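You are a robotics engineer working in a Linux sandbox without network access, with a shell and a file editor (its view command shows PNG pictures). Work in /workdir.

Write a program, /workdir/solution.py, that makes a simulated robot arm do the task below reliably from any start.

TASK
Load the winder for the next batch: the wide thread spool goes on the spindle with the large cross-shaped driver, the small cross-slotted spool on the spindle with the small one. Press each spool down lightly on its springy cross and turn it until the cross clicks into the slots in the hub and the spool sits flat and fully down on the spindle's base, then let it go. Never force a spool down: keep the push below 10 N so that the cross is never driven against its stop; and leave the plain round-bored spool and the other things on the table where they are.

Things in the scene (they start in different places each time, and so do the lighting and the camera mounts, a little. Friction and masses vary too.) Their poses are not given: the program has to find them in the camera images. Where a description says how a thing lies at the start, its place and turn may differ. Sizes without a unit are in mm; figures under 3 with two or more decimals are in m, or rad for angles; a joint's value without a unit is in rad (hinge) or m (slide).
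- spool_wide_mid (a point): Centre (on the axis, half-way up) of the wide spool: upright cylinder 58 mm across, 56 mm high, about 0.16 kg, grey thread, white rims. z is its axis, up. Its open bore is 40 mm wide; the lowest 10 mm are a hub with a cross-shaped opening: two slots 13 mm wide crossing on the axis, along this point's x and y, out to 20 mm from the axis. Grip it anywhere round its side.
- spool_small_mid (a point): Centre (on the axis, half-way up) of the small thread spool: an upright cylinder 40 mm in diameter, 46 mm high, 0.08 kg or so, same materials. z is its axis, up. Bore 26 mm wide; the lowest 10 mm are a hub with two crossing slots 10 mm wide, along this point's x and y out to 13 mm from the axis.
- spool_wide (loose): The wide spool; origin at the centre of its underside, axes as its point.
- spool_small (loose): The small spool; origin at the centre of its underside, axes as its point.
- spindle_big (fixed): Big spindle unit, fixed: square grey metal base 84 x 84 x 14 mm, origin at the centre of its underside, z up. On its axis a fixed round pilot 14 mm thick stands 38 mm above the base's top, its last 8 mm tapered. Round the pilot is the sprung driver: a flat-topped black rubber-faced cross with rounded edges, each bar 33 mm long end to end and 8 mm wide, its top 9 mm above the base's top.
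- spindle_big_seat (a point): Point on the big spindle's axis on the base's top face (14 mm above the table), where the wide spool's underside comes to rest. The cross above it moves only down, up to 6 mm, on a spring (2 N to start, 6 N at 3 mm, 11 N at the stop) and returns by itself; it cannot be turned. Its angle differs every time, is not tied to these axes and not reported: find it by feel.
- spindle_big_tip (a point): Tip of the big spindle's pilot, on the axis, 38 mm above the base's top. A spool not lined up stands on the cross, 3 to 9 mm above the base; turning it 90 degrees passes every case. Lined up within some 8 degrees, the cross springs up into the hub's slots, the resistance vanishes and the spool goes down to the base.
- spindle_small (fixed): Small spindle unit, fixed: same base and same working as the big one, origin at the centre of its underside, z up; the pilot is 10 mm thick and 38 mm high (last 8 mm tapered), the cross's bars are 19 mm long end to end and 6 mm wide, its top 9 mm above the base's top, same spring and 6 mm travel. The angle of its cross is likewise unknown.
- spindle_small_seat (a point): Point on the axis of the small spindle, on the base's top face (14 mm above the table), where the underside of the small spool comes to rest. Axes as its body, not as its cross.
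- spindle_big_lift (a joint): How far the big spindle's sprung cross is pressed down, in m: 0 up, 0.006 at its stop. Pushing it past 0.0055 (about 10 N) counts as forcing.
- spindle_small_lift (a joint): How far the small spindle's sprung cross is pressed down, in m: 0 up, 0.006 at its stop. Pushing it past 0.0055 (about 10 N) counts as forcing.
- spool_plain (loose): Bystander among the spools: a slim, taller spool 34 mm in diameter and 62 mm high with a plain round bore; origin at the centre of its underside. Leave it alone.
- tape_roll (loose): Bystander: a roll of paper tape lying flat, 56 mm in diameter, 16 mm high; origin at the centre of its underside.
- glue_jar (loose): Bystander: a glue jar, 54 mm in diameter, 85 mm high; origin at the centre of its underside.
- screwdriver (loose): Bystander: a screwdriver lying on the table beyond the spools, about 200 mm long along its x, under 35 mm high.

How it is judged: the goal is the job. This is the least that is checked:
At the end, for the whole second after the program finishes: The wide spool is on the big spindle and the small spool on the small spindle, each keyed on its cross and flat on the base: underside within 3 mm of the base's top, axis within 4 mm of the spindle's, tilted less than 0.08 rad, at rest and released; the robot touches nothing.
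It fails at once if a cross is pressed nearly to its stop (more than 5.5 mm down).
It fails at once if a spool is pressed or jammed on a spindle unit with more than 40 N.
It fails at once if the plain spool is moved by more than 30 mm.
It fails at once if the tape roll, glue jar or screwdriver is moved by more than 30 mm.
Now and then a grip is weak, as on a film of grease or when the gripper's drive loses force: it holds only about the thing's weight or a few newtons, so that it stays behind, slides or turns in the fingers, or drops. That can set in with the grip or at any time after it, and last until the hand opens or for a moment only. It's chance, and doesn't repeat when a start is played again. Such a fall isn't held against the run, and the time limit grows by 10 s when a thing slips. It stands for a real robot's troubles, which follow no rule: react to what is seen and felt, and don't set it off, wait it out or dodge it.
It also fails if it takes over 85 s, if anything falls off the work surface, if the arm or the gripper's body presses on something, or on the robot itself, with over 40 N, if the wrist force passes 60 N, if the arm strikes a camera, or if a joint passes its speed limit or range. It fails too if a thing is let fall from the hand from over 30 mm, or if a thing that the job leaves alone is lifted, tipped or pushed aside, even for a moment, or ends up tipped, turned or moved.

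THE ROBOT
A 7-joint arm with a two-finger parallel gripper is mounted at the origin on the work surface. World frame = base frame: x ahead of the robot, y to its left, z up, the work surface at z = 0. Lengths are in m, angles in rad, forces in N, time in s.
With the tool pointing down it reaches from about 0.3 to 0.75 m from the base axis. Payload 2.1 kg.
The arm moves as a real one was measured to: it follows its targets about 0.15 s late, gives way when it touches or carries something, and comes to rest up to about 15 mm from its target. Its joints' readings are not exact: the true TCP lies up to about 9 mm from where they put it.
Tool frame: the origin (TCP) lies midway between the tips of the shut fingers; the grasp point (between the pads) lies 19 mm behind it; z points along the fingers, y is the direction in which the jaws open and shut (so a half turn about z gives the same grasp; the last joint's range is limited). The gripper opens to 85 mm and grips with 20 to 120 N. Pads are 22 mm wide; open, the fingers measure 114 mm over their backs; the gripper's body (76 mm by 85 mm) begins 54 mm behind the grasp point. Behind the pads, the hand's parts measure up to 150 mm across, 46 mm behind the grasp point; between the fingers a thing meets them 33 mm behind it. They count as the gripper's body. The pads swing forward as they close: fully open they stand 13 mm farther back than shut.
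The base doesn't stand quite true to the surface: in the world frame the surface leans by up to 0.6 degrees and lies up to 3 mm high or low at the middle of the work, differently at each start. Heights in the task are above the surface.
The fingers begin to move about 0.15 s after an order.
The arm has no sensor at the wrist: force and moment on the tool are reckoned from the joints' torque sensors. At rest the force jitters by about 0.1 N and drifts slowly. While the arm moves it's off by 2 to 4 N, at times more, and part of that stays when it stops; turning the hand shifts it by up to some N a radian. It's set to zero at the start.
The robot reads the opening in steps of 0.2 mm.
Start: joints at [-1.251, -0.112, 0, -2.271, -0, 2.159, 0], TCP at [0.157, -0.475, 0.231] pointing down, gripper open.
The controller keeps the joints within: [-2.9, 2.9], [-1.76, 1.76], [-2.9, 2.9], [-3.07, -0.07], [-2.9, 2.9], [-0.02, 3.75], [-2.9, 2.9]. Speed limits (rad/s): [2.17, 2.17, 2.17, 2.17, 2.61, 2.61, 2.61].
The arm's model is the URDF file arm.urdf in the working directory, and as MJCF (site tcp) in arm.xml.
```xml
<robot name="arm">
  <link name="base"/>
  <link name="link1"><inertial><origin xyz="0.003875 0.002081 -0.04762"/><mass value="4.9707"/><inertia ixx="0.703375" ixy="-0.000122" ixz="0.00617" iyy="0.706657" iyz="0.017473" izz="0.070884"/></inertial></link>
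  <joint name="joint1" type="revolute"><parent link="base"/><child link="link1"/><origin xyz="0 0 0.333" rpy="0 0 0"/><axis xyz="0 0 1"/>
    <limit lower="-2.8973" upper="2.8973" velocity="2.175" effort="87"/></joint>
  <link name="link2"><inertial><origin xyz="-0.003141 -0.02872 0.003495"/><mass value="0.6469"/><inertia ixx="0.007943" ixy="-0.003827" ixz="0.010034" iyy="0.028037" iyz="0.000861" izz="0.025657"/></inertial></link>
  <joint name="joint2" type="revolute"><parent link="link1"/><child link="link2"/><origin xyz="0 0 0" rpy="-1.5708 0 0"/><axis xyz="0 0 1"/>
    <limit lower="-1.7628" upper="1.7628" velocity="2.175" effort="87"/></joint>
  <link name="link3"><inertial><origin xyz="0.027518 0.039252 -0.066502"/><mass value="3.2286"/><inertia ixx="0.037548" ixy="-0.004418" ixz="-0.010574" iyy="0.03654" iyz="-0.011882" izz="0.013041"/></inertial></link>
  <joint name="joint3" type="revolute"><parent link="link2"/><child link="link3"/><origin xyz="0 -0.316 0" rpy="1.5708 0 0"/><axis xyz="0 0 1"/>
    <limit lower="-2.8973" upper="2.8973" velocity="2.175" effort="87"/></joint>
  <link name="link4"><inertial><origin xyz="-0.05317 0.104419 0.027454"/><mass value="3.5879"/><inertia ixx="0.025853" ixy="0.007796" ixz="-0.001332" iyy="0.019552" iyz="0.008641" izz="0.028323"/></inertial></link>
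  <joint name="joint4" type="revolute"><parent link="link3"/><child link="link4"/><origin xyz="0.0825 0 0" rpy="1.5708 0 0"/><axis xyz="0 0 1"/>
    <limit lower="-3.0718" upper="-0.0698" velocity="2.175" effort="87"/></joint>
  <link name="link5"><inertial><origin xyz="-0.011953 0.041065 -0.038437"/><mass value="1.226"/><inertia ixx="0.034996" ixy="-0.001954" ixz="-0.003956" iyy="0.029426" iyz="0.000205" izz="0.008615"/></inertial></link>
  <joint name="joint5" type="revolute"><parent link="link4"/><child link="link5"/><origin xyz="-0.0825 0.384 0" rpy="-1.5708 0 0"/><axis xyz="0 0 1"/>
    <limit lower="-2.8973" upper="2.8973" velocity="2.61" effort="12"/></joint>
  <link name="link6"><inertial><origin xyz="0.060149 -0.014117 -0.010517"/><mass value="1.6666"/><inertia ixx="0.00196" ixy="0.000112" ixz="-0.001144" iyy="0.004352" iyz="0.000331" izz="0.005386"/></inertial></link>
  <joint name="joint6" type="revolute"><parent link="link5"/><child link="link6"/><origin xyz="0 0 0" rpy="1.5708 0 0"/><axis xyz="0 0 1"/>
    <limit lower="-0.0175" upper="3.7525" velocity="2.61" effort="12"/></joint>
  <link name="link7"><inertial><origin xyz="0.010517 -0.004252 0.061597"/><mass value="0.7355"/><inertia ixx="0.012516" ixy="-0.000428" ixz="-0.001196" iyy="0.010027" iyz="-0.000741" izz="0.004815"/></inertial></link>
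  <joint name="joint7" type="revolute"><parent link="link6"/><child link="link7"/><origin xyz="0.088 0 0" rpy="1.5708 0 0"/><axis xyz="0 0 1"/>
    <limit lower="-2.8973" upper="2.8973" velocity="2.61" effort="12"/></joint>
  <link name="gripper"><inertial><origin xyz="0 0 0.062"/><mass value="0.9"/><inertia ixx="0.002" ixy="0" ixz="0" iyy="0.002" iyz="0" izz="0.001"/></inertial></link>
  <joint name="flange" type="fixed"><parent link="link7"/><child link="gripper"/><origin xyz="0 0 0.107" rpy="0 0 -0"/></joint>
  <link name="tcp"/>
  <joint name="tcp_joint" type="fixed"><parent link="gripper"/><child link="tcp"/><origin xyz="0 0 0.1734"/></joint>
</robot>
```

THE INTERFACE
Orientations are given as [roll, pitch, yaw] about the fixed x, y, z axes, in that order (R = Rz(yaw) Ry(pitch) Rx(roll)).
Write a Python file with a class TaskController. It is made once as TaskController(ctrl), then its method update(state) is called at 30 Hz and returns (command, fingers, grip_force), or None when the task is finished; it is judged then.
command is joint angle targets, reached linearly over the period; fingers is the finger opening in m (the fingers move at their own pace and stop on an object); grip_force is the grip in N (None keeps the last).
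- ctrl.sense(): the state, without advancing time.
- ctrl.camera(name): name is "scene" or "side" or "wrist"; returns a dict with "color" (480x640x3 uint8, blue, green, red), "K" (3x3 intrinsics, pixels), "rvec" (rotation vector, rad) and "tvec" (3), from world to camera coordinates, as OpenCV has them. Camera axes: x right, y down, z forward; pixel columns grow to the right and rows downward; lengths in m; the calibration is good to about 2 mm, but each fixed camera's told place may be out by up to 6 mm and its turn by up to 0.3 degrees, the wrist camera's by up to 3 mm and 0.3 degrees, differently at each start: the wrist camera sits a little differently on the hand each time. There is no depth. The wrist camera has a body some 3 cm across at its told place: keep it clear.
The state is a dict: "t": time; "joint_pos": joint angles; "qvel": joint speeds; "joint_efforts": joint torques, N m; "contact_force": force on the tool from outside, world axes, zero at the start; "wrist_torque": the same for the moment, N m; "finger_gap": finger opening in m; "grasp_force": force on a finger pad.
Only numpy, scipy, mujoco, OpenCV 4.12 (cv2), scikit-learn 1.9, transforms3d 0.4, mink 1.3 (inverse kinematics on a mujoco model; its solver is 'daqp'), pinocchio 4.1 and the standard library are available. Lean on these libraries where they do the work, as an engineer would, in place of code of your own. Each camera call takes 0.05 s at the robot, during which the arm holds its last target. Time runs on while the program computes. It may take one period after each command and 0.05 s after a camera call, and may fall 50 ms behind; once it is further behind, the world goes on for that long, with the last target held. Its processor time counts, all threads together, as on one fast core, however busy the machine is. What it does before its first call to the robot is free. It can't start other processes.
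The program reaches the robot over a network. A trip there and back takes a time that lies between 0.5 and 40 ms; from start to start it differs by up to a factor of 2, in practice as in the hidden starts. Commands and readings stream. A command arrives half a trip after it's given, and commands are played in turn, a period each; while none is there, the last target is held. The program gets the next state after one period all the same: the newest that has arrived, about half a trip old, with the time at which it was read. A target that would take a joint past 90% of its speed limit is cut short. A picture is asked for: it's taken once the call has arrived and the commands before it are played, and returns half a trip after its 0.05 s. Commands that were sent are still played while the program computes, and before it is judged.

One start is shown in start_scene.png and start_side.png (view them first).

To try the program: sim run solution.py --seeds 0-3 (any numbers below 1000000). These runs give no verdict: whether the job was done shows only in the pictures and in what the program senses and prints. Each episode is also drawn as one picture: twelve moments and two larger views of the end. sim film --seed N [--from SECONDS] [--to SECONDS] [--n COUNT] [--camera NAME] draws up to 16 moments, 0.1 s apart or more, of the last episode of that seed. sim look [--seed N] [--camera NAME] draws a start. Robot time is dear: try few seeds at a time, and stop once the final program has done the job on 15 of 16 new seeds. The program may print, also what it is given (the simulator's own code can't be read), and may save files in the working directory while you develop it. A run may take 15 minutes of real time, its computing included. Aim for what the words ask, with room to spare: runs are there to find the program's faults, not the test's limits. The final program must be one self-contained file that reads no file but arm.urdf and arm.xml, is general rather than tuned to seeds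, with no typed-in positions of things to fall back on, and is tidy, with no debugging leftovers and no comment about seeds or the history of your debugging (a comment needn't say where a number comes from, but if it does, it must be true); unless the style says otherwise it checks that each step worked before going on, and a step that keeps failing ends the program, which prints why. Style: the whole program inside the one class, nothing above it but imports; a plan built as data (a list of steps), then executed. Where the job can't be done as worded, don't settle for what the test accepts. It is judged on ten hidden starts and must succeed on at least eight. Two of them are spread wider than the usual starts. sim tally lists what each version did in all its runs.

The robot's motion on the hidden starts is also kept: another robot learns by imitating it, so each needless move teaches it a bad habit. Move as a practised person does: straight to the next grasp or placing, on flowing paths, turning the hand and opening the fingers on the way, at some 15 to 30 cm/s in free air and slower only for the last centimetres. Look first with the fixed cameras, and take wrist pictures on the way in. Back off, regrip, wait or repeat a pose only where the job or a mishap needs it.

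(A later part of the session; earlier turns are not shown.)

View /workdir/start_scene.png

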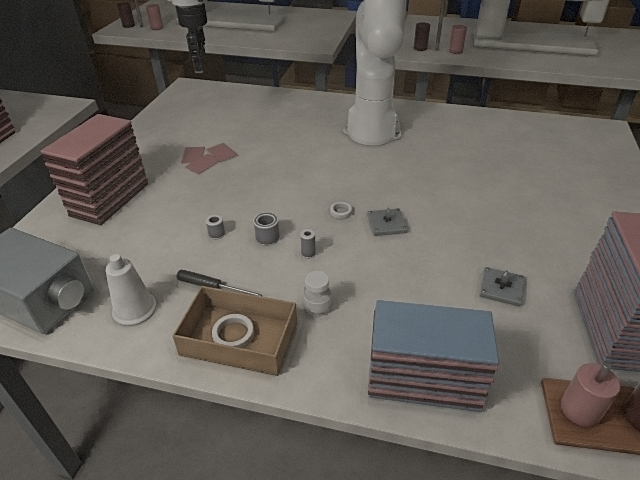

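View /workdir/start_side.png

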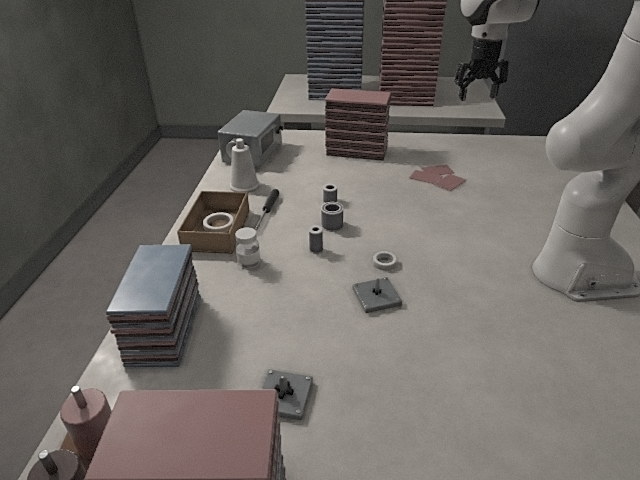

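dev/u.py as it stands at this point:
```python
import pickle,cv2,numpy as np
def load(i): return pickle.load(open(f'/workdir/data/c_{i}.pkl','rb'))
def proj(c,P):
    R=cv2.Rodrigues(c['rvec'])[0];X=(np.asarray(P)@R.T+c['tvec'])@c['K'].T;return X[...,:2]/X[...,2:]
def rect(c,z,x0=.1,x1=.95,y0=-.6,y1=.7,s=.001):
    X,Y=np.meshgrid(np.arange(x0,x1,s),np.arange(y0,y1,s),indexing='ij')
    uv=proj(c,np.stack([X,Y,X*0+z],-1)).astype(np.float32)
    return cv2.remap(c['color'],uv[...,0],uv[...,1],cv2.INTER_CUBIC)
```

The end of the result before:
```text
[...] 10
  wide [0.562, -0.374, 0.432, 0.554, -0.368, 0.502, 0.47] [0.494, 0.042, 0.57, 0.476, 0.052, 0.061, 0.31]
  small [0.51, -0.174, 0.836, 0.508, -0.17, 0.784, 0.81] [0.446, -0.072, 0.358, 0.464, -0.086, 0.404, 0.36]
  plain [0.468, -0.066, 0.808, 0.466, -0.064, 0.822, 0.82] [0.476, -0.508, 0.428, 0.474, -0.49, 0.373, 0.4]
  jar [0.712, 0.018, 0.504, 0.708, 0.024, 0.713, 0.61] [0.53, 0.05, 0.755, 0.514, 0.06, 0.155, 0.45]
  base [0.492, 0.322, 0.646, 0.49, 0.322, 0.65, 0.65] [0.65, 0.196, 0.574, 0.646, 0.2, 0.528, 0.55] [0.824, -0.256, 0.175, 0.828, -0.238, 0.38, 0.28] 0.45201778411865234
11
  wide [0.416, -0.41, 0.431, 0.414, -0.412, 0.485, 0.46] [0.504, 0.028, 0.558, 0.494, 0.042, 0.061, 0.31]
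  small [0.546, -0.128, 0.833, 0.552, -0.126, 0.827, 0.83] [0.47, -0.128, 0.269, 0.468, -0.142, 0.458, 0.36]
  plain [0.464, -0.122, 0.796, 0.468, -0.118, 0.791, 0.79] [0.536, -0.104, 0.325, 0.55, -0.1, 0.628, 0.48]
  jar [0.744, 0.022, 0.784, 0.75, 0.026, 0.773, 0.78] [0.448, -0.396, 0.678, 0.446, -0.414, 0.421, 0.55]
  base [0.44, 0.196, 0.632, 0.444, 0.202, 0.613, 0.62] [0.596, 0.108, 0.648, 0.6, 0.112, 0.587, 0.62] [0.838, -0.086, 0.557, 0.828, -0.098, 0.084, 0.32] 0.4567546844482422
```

```bash
cd /workdir; cat > dev/exp1.py <<'E'
import numpy as np, pickle, mujoco, mink
from scipy.spatial.transform import Rotation as Rot
class TaskController:
    def __init__(s, ctrl):
        s.m=mujoco.MjModel.from_xml_path('arm.xml'); s.cfg=mink.Configuration(s.m)
        s.task=mink.FrameTask('tcp','site',1.,1.); s.post=mink.PostureTask(s.m,cost=[0,0,.05,0,0,0,0]); s.post.set_target(np.zeros(7))
        s.ctrl=ctrl; s.st=ctrl.sense(); s.cfg.update(s.st['joint_pos'])
        T=s.cfg.get_transform_frame_to_world('tcp','site'); s.x=np.r_[T.translation(),-1.251]
        s.log=[];s.pics=[];s.g=s.run();s.tag=''
    def ik(s,x):
        s.task.set_target(mink.SE3.from_rotation_and_translation(mink.SO3.from_rpy_radians(np.pi,0,x[3]),x[:3]))
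        for _ in range(2): s.cfg.integrate_inplace(mink.solve_ik(s.cfg,[s.task,s.post],1.,'daqp',1e-6),1.)
        return s.cfg.q.copy()
    def pic(s):
        a=s.ctrl.sense();c=s.ctrl.camera('wrist');c['pre']=a;c['post']=s.ctrl.sense();s.pics.append(c)
    def mv(s,x,T,pics=(),lin=False):
        a=s.x.copy();n=int(T*30)
        for i in range(1,n+1):
            u=i/n; u=u if lin else u**3*(10-15*u+6*u*u); s.x=a+(np.array(x)-a)*u
            if i in [int(p*n) for p in pics]: s.pic()
            yield
    def run(s):
        W=(.469,-.122);S=(.434,-.239);B=(.608,.181);b=(.483,.348)
        for P,T,yaw in((S,2.,-.5),(W,1.,-.3),(B,1.8,.3),(b,1.3,.6)):
            yield from s.mv([*P,.15,yaw],T,(.6,.75))
            yield from s.mv(s.x,.7); s.pic()
            yield from s.mv([*P,.085,yaw],.7)
            yield from s.mv(s.x,.6); s.pic()
            if P!=b: yield from s.mv([*P,.15,yaw],.6)
        x=s.x.copy()
        for d in ([0,0,.015,0],[0,0,-.015,0],[.012,0,0,0],[-.012,0,0,0],[0,.012,0,0],[0,-.012,0,0],[0,0,0,1.6],[0,0,0,-1.6]):
            yield from s.mv(s.x+d,1.5,lin=True); yield from s.mv(s.x,.4)
        pickle.dump((s.log,s.pics),open('data/exp1.pkl','wb'))
    def update(s,st):
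        s.st=st
        try: next(s.g)
        except StopIteration: return None
        q=s.ik(s.x); s.log.append(dict(st,cmd=q,x=s.x.copy())); return q,.085,None
E
sim run dev/exp1.py --seeds 0; python -c "import matplotlib;print(matplotlib.__version__)"
cd dev; python - <<'E'
from u import *
L,P=pickle.load(open('../data/exp1.pkl','rb'))
print([ (round(p['pre']['t'],3),round(p['post']['t'],3)) for p in P])
ims=[p['color'] for p in P]
cv2.imwrite('../pics/a.png',np.vstack([np.hstack(ims[i+1:i+4]) for i in range(0,16,4)]))
E
```

View /workdir/pics/a.png

```text
seed 0: ran (33.46 s)
  peaks (forces smoothed over 0.04 s; joint_speed as a share of its limit): {'wrist_N': 2.95, 'joint_speed': 0.41}
seed 0 drawn, picture: /workdir/pics/film_13_0.png
1 run
[(1.158, 1.225), (1.525, 1.592), (2.825, 2.892), (4.192, 4.25), (5.417, 5.483), (5.617, 5.683), (6.683, 6.75), (8.05, 8.117), (9.75, 9.817), (10.083, 10.15), (11.35, 11.408), (12.708, 12.775), (14.108, 14.175), (14.375, 14.442), (15.508, 15.575), (16.875, 16.942)]
Traceback (most recent call last):
  File "<string>", line 1, in <module>
    import matplotlib;print(matplotlib.__version__)
    ^^^^^^^^^^^^^^^^^
ModuleNotFoundError: No module named 'matplotlib'
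```

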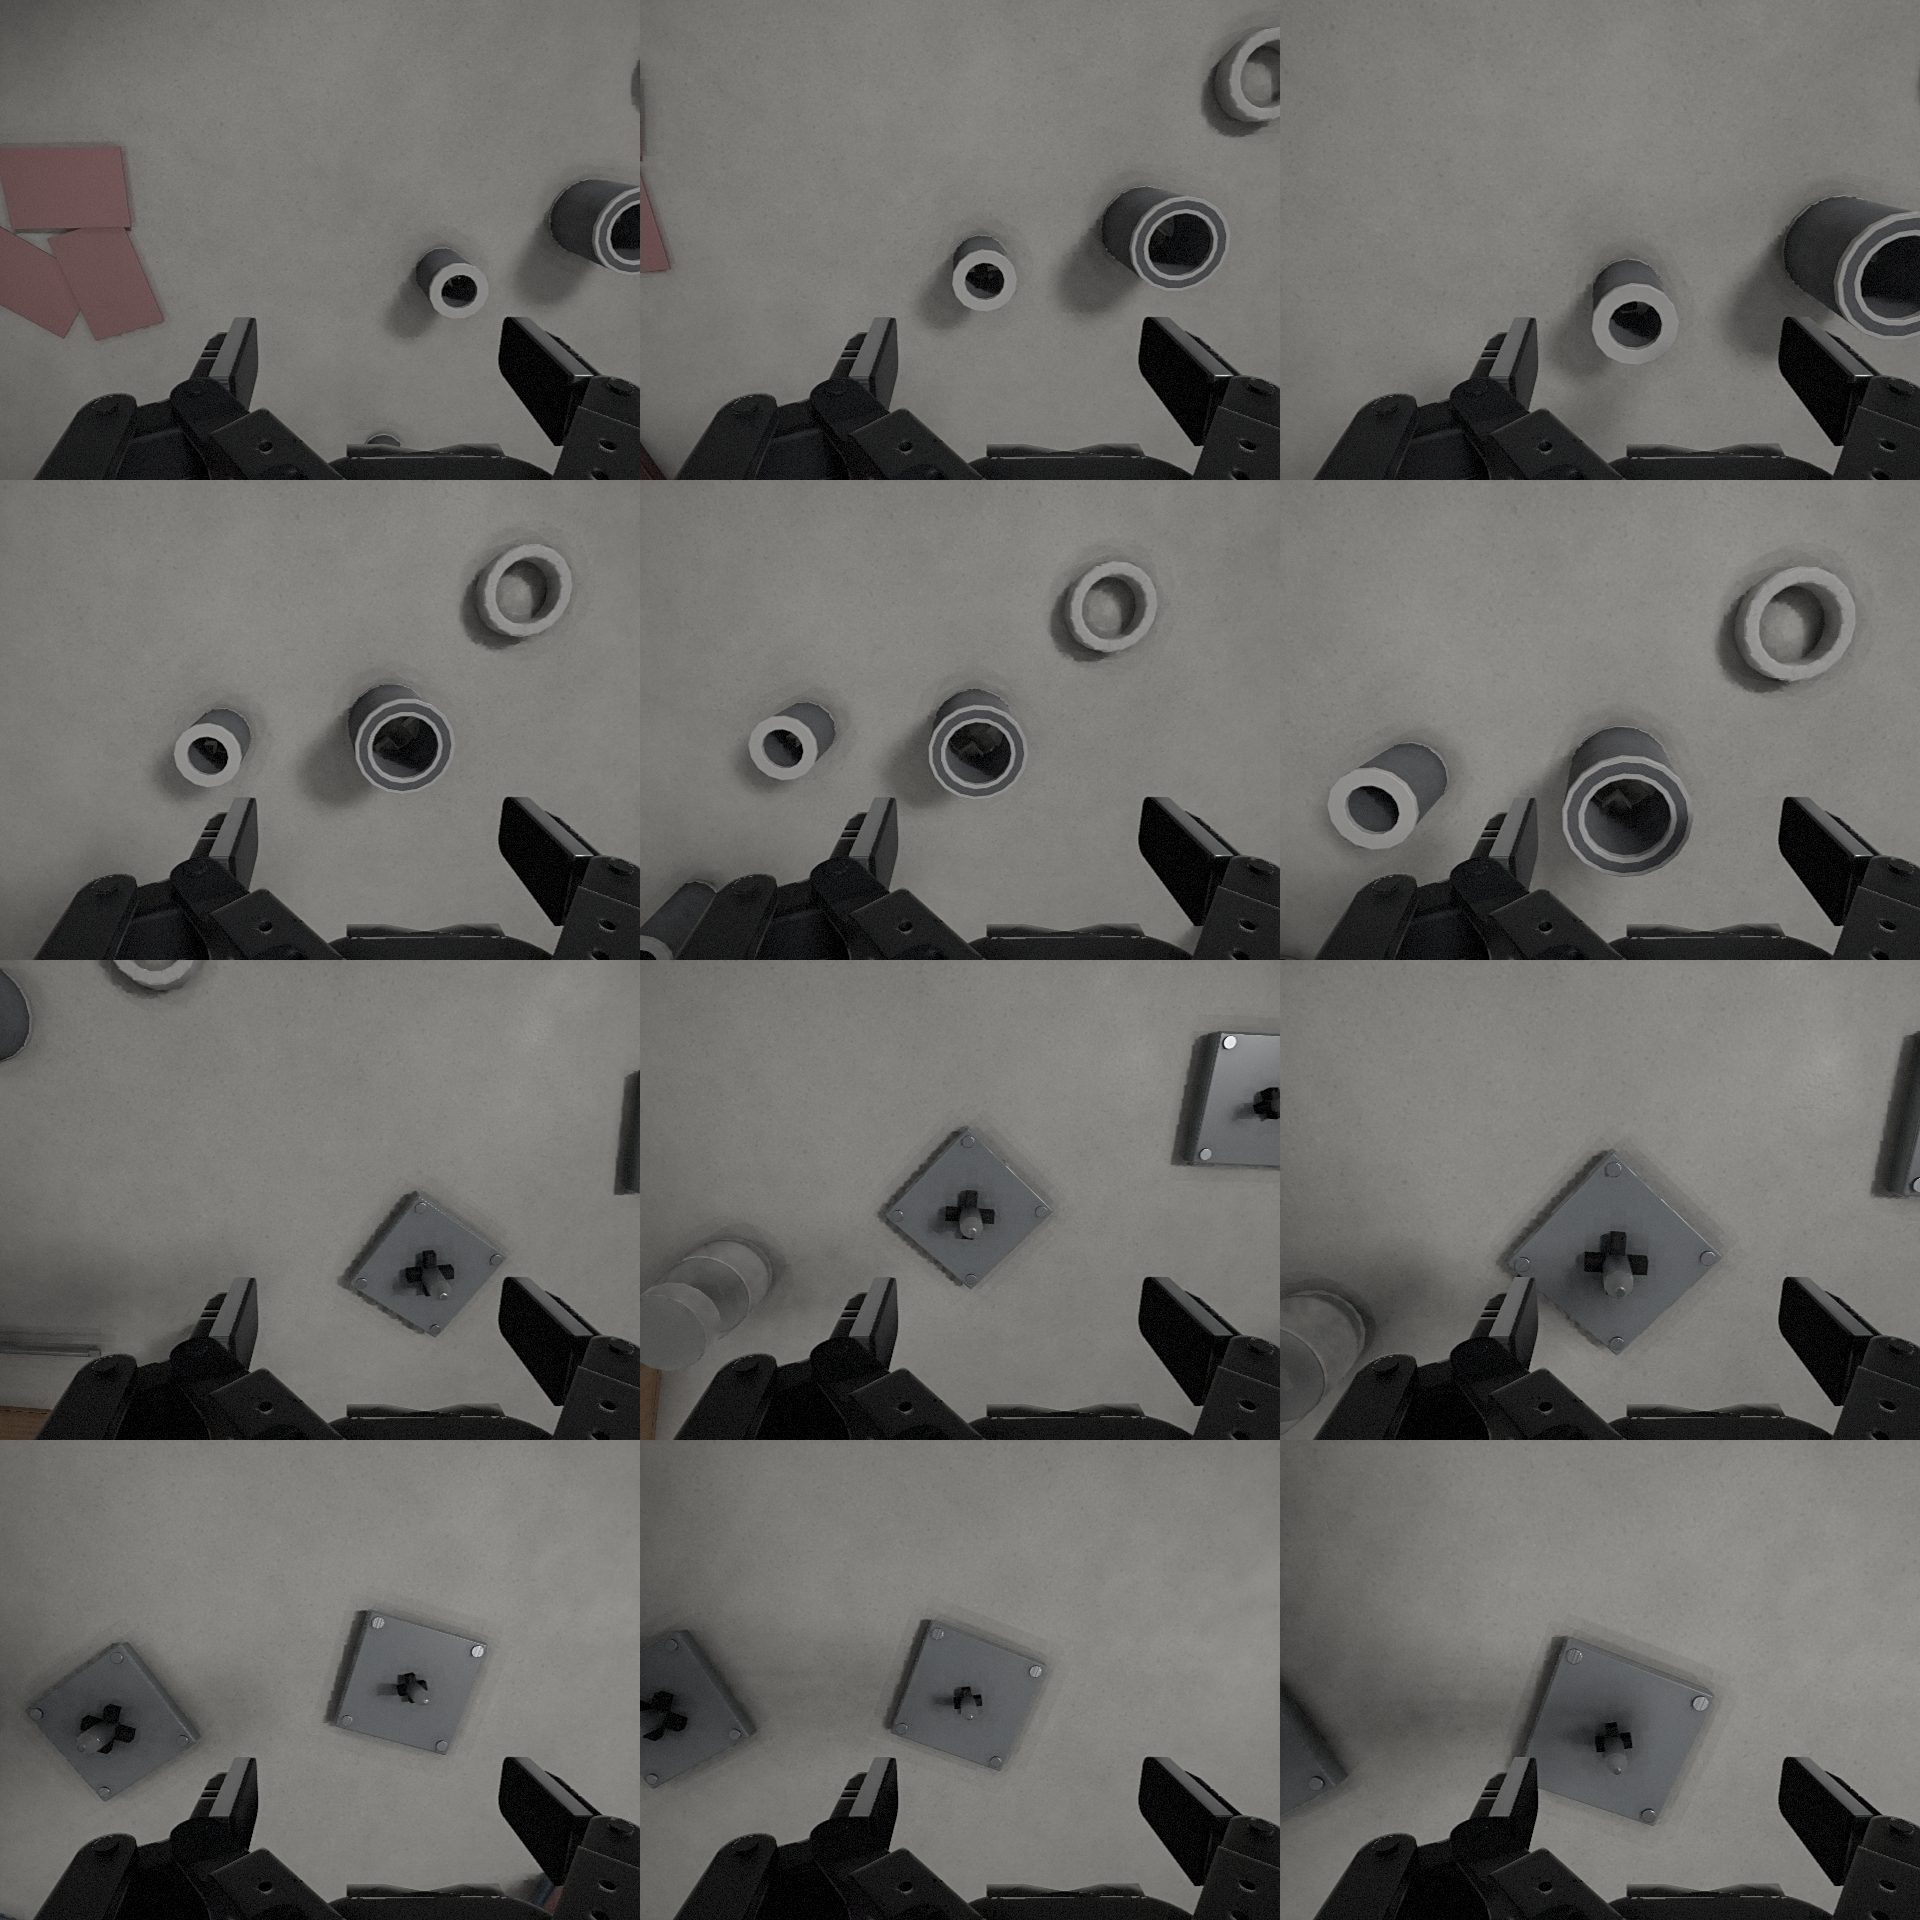

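```bash
cd /workdir/dev; cat >> u.py <<'E'
import mujoco
M=mujoco.MjModel.from_xml_path('/workdir/arm.xml');D=mujoco.MjData(M)
def fk(q):
    D.qpos[:]=q;mujoco.mj_kinematics(M,D);return D.site_xpos[0].copy(),D.site_xmat[0].reshape(3,3).copy()
def jac(q):
    fk(q);mujoco.mj_comPos(M,D);J=np.zeros((6,7));mujoco.mj_jacSite(M,D,J[:3],J[3:],0);return J
def plot(t,panels,fn,W=1800,H=220,marks=()):
    cols=[(0,0,220),(0,150,0),(220,0,0),(0,150,200),(180,0,180),(150,150,0),(0,0,0)];out=[];t=np.array(t)
    for name,Y in panels:
        Y=np.array(Y,float).reshape(len(t),-1);im=np.full((H,W,3),255,np.uint8);lo,hi=np.nanmin(Y),np.nanmax(Y)+1e-9
        X=lambda v:60+(v-t[0])/(t[-1]-t[0])*(W-70);F=lambda v:H-15-(v-lo)/(hi-lo)*(H-30)
        st=10**np.floor(np.log10((hi-lo)/2));st*=2 if (hi-lo)/st>10 else 1
        for v in np.arange(np.ceil(lo/st)*st,hi,st): cv2.line(im,(60,int(F(v))),(W,int(F(v))),(220,)*3);cv2.putText(im,'%.3g'%v,(2,int(F(v))+4),0,.4,(0,0,0))
        for v in np.arange(np.ceil(t[0]),t[-1]): cv2.line(im,(int(X(v)),0),(int(X(v)),H),(220,)*3);cv2.putText(im,'%d'%v,(int(X(v)),H-2),0,.4,(0,0,0))
        for k in range(Y.shape[1]): cv2.polylines(im,[np.c_[X(t),F(np.nan_to_num(Y[:,k]))].astype(np.int32)],False,cols[k],1,cv2.LINE_AA)
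        cv2.putText(im,name,(70,14),0,.5,(0,0,0));out.append(im)
    cv2.imwrite(fn,np.vstack(out))
E
python - <<'E'
from u import *
L,P=pickle.load(open('../data/exp1.pkl','rb'))
A={k:np.array([l[k] for l in L]) for k in L[0]}
p=np.array([fk(q)[0] for q in A['joint_pos']]);zt=np.array([fk(q)[1][:2,2] for q in A['joint_pos']])
plot(A['t'],[('err mm',np.clip(1e3*(p-A['x'][:,:3]),-15,15)),('z',p[:,2]),('tilt deg',zt*57.3),('qerr mrad',np.clip(1e3*(A['cmd']-A['joint_pos']),-40,40)),('F',A['contact_force']),('M',A['wrist_torque'])],'../pics/a.png',H=260)
def r(c,z,x,y,h=.06): return cv2.convertScaleAbs(rect(c,z,x-h,x+h,y-h,y+h,h/300)[:600,:600],alpha=1.6)
cv2.imwrite('../pics/b.png',np.vstack([np.hstack([r(P[3],.046,.434,-.239,.04),r(P[7],.056,.469,-.122,.04),r(P[6],.056,.469,-.122,.04)]),np.hstack([r(P[11],.014,.608,.181),r(P[15],.014,.483,.348),r(P[14],.014,.483,.348)])]))
# stiffness regression
g=[]
for q,v in zip(A['joint_pos'],A['qvel']):
    D.qpos[:]=q;D.qvel[:]=0;mujoco.mj_forward(M,D);g.append(D.qfrc_bias.copy())
tau=A['joint_efforts']-np.array(g)
plot(A['t'],[('tau',tau)]+[('q%d'%(j+1),1e3*np.c_[A['cmd'][:,j],A['joint_pos'][:,j]].clip(A['cmd'][540,j]-.06,A['cmd'][540,j]+.06)) for j in (0,1,3,5)],'../pics/c.png')
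E
```

View /workdir/pics/a.png

View /workdir/pics/b.png

View /workdir/pics/c.png

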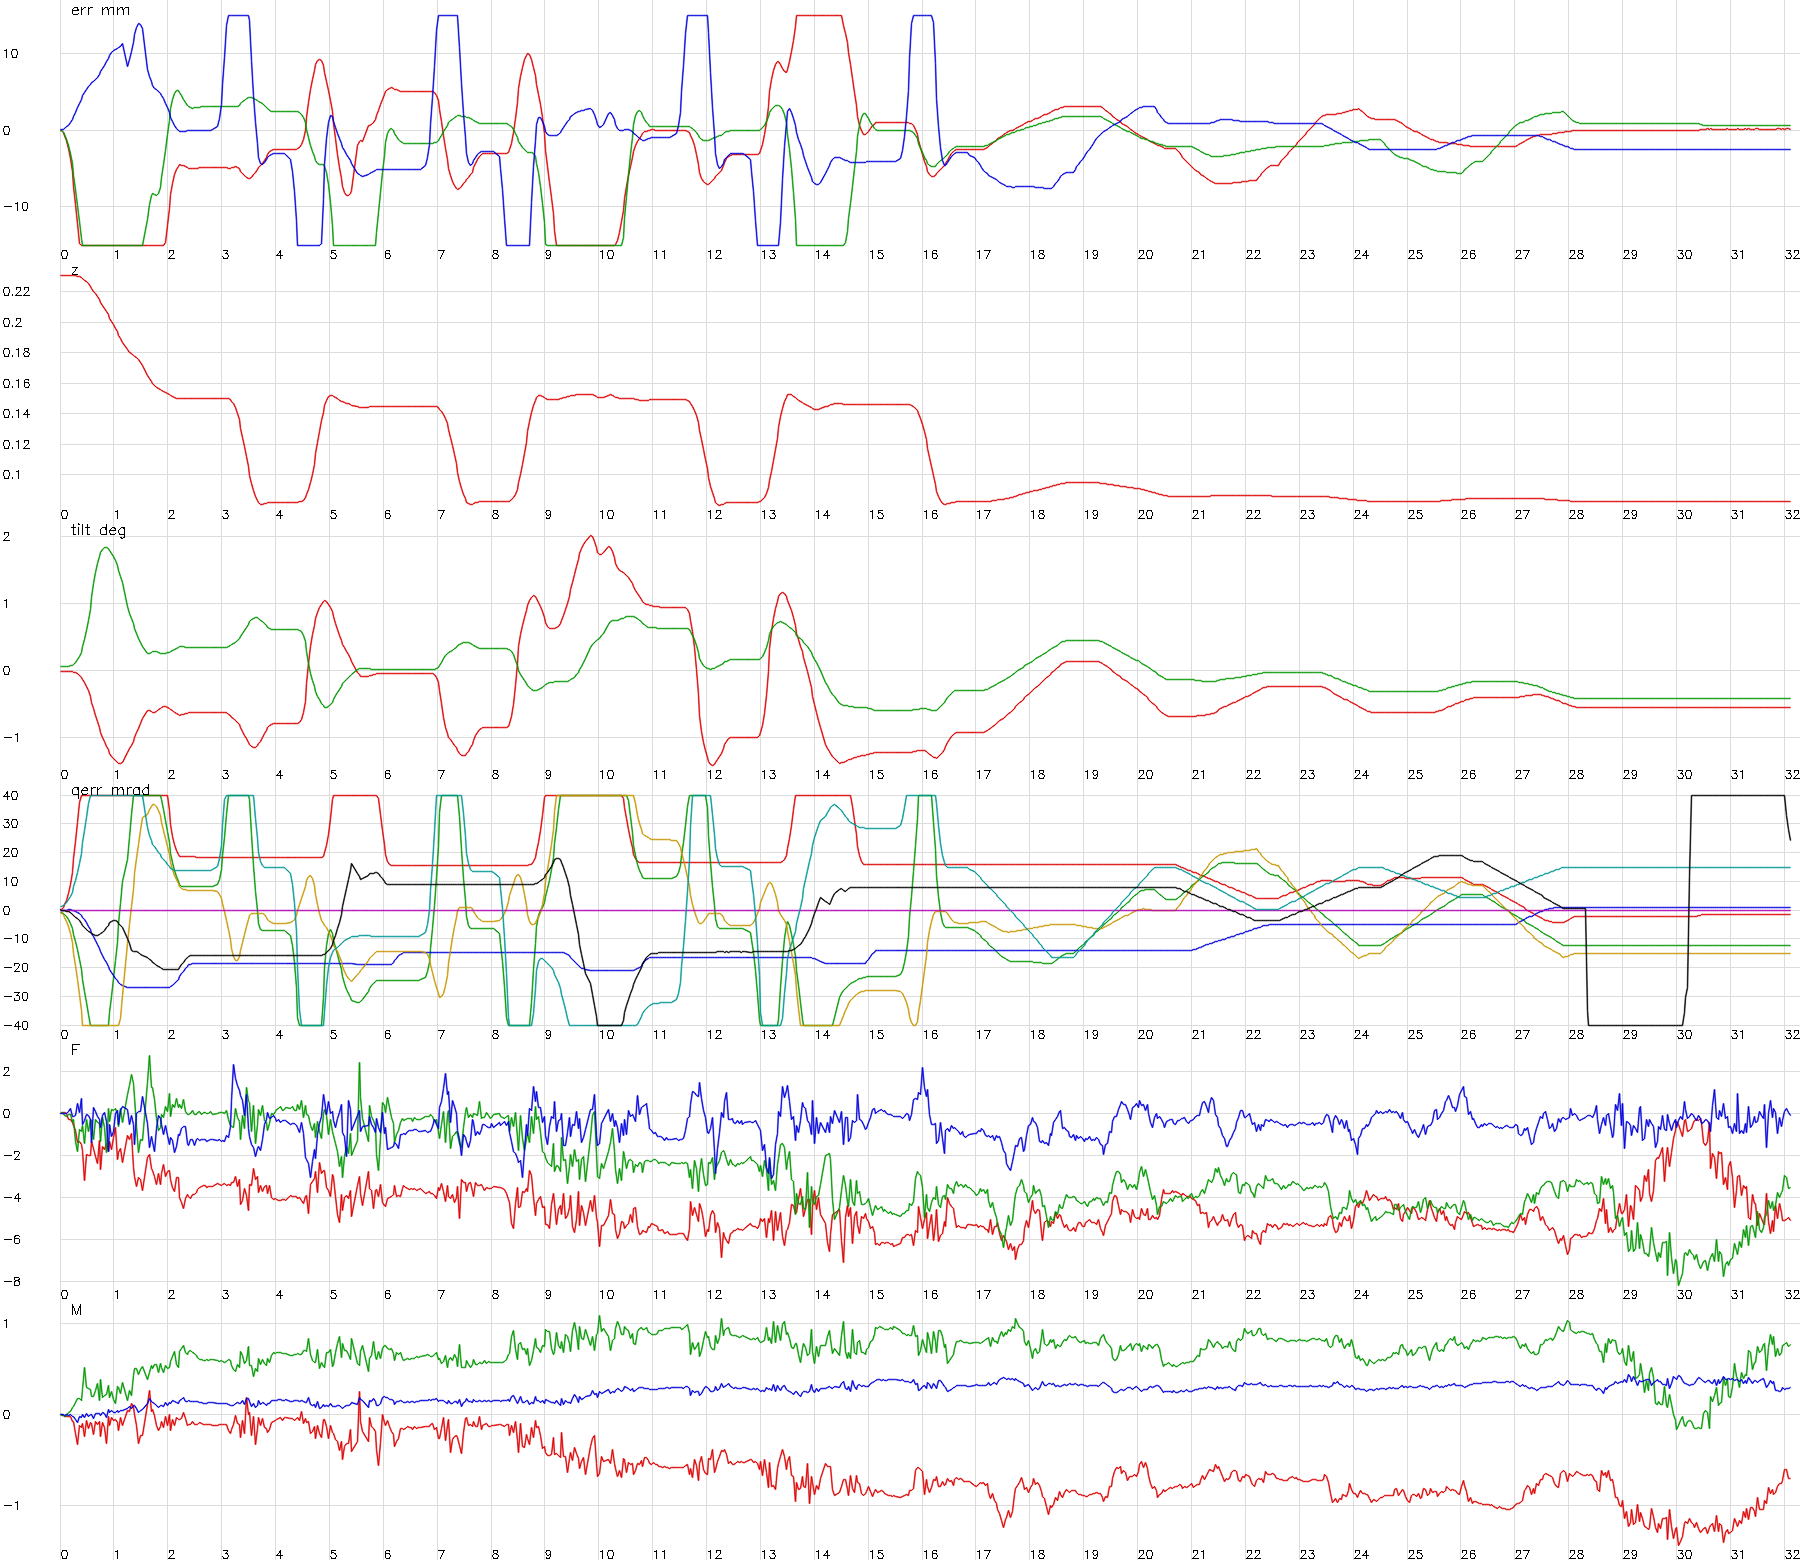

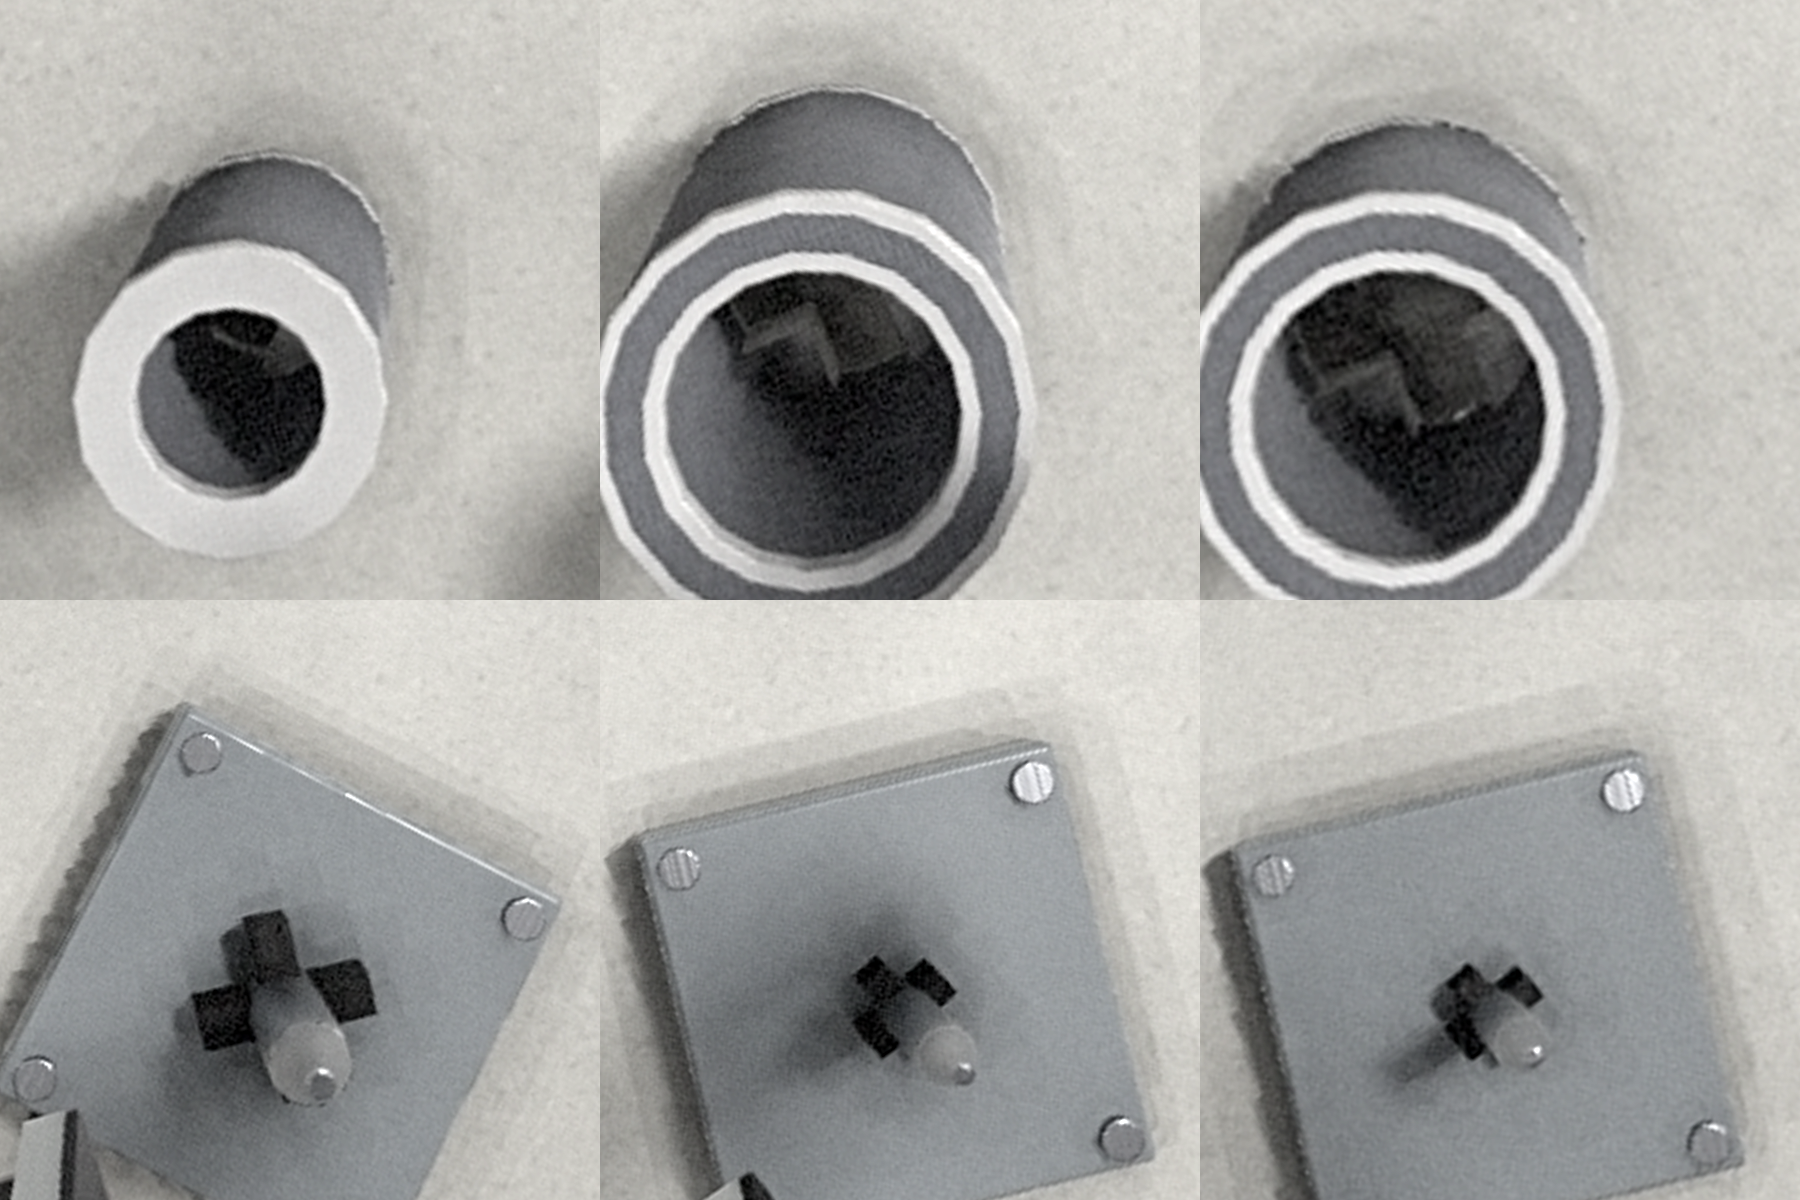

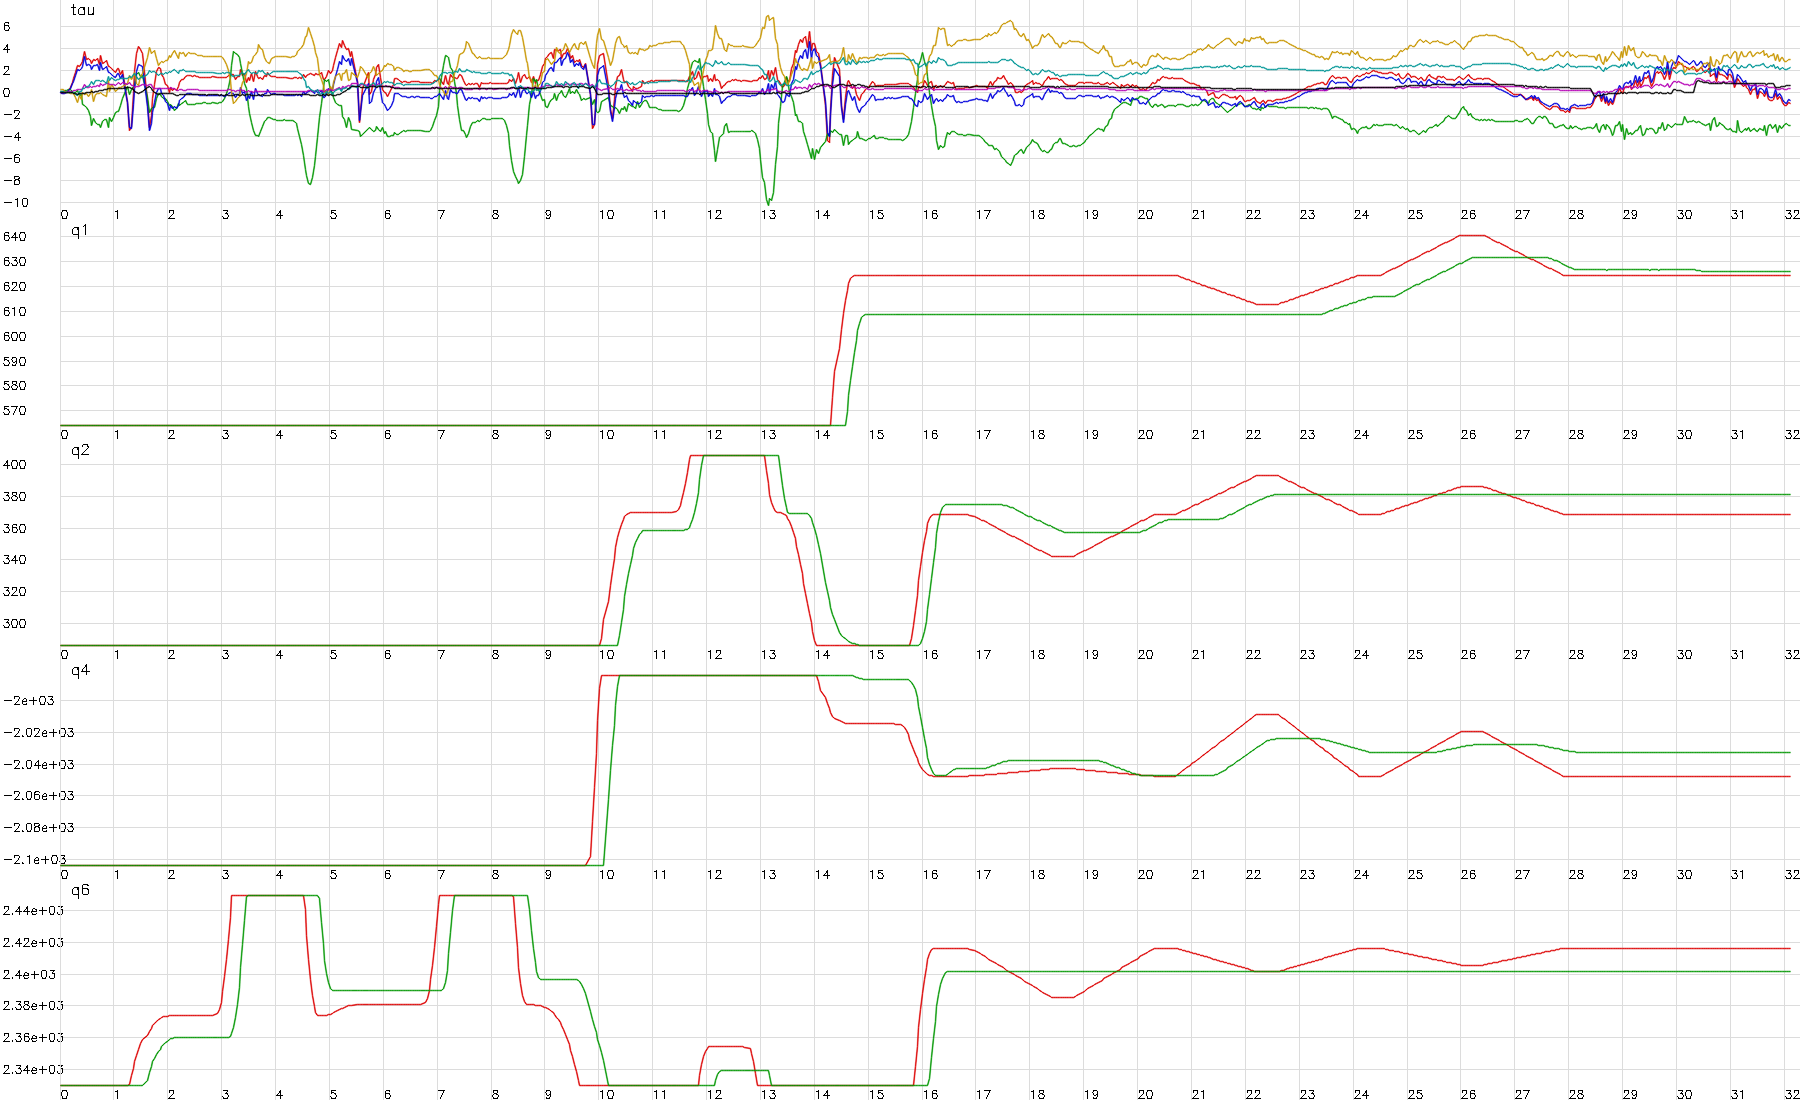

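```bash
cd /workdir/dev; cat > fit.py <<'E'
from u import *
from scipy.signal import savgol_filter
np.set_printoptions(precision=2,suppress=True,linewidth=160)
L,P=pickle.load(open('../data/exp1.pkl','rb'))
A={k:np.array([l[k] for l in L]) for k in L[0]}
t=A['t'];q=A['joint_pos'];v=A['qvel'];print(np.unique(np.diff(t).round(3),return_counts=True))
acc=np.gradient(v,t,axis=0)
near=np.array([min(abs(tt-p['post']['t']-.05) for p in P)<.2 for tt in t])
for delay in (0.02,.035,.05,.065,.08,.1):
    qd=np.array([np.interp(t-delay,t,A['cmd'][:,j]) for j in range(7)]).T
    rows=[];y=[]
    for i in range(2,len(t)-2):
        if near[i]: continue
        J=jac(q[i]);D.qvel[:]=v[i];D.qacc[:]=acc[i];M.opt.gravity[:]=0;mujoco.mj_inverse(M,D);e=qd[i]-q[i]
        Jp,Jr=J[:3].T@J[:3],J[3:].T@J[3:]
        for j in range(7):
            if (v[i-1:i+2,j]*np.sign(v[i,j])).min()>.008:
                r=np.zeros(32);r[j]=e[j];r[7+j]=-v[i,j];r[14+j]=-np.sign(v[i,j]);r[21+j]=0
                r[28:]=(Jp@e)[j],(Jr@e)[j],-(Jp@v[i])[j],-(Jr@v[i])[j];rows.append(r);y.append(D.qfrc_inverse[j])
    X=np.array(rows);y=np.array(y)
    # fix scale by inertia
    w=np.linalg.lstsq(X,y,rcond=None)[0];print(delay,np.std(X@w-y),np.std(y),'\n',w[:7],w[7:14],w[14:21],w[28:])
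    for Kx in (400,750):
        k=np.r_[40,30,50,25,35,25,10];y2=y-X[:,:7]@k-X[:,28]*Kx-X[:,29]*15;c=list(range(7,21))+[30,31]
        w=np.linalg.lstsq(X[:,c],y2,rcond=None)[0];print('  ',Kx,np.std(X[:,c]@w-y2),w)
E
python fit.py
```

```text
(array([0.03, 0.03, 0.09, 0.1 ]), array([  1, 915,   2,  14]))
0.02 0.43184036181107266 1.2039207122187368 
 [28.57 48.14 43.37 -8.27 -0.    5.5   5.42] [ 7.7   7.31  3.43 -0.86  0.    1.32  0.59] [0.57 1.06 0.52 0.21 0.   0.11 0.08] [199.36  -3.21  16.38  -0.16]
   400 0.8730413606968628 [12.93  4.46 35.04  7.31 -0.    5.11 -0.6   0.96  1.06  0.53  0.6   0.    1.09  0.57 31.43  5.85]
   750 1.7985581291038135 [13.92 -0.04 58.69  7.3  -0.    7.45 -3.99  1.35  1.77  0.44  0.87  0.    1.17  0.97 77.41  8.85]
0.035 0.43070685807775516 1.2039207122187368 
 [37.94 51.26 38.77 -8.03 -0.    6.58  7.54] [ 8.62  7.65  1.05 -0.71  0.    1.47  0.84] [0.68 1.08 0.5  0.23 0.   0.12 0.1 ] [218.31  -4.81  17.21  -0.33]
   400 0.7543567852477459 [11.82  5.09 27.16  6.73 -0.    4.82 -0.28  0.9   0.97  0.61  0.61  0.    1.08  0.55 27.89  5.21]
   750 1.5676297846890994 [12.51  1.26 44.83  6.5  -0.    6.98 -3.29  1.26  1.61  0.58  0.9   0.    1.18  0.9  70.6   7.87]
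0.05 0.43790777565933325 1.2039207122187368 
 [47.95 55.   35.02 -7.81 -0.    8.07  9.95] [ 9.4   8.03 -0.74 -0.53  0.    1.64  1.09] [0.8  1.1  0.49 0.25 0.   0.13 0.11] [239.57  -6.52  17.56  -0.5 ]
   400 0.6680187515529191 [10.82  5.67 21.25  6.17 -0.    4.49 -0.    0.87  0.87  0.67  0.63  0.    1.08  0.52 23.87  4.61]
   750 1.3672257958102445 [11.28  2.48 34.48  5.75 -0.    6.47 -2.66  1.2   1.45  0.69  0.93  0.    1.2   0.83 62.89  6.96]
0.065 0.4537597902747942 1.2039207122187368 
 [60.1  58.75 31.33 -7.36  0.   10.1  12.62] [10.17  8.45 -2.62 -0.32  0.    1.87  1.34] [ 0.94  1.11  0.49  0.27 -0.    0.16  0.12] [265.06  -8.26  17.81  -0.62]
   400 0.6109019606667317 [ 9.82  6.24 15.33  5.61 -0.    4.16  0.28  0.83  0.78  0.73  0.64  0.    1.08  0.49 19.85  4.01]
   750 1.1884033222278951 [10.05  3.69 24.12  4.99 -0.    5.96 -2.04  1.14  1.3   0.8   0.96  0.    1.22  0.76 55.19  6.05]
0.08 0.48131371087739006 1.2039207122187368 
 [70.49 63.12 29.04 -6.64 -0.   12.88 15.35] [10.41  8.89 -3.78 -0.05 -0.    2.12  1.54] [1.07 1.13 0.5  0.31 0.   0.22 0.14] [291.36  -9.77  17.01  -0.69]
   400 0.5946552688389082 [ 8.92  6.7  11.17  5.07 -0.    3.79  0.5   0.8   0.7   0.77  0.66  0.    1.08  0.46 15.39  3.46]
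   750 1.0553078541430765 [ 9.    4.73 16.9   4.28 -0.    5.44 -1.52  1.09  1.16  0.88  1.    0.    1.23  0.69 46.67  5.24]
0.1 0.5406705023322972 1.2039207122187368 
 [80.08 68.96 27.62 -4.74 -0.   18.35 18.35] [ 9.82  9.57 -5.08  0.4  -0.    2.54  1.69] [1.18 1.13 0.53 0.37 0.   0.35 0.15] [329.2  -11.06  14.68  -0.68]
   400 0.6228732207121671 [ 7.73  7.3   5.92  4.35 -0.    3.28  0.78  0.77  0.59  0.83  0.69  0.    1.09  0.42  9.36  2.73]
   750 0.9366993586051341 [ 7.62  6.09  7.79  3.34 -0.    4.73 -0.84  1.04  0.98  0.98  1.05  0.    1.26  0.61 35.18  4.16]
```

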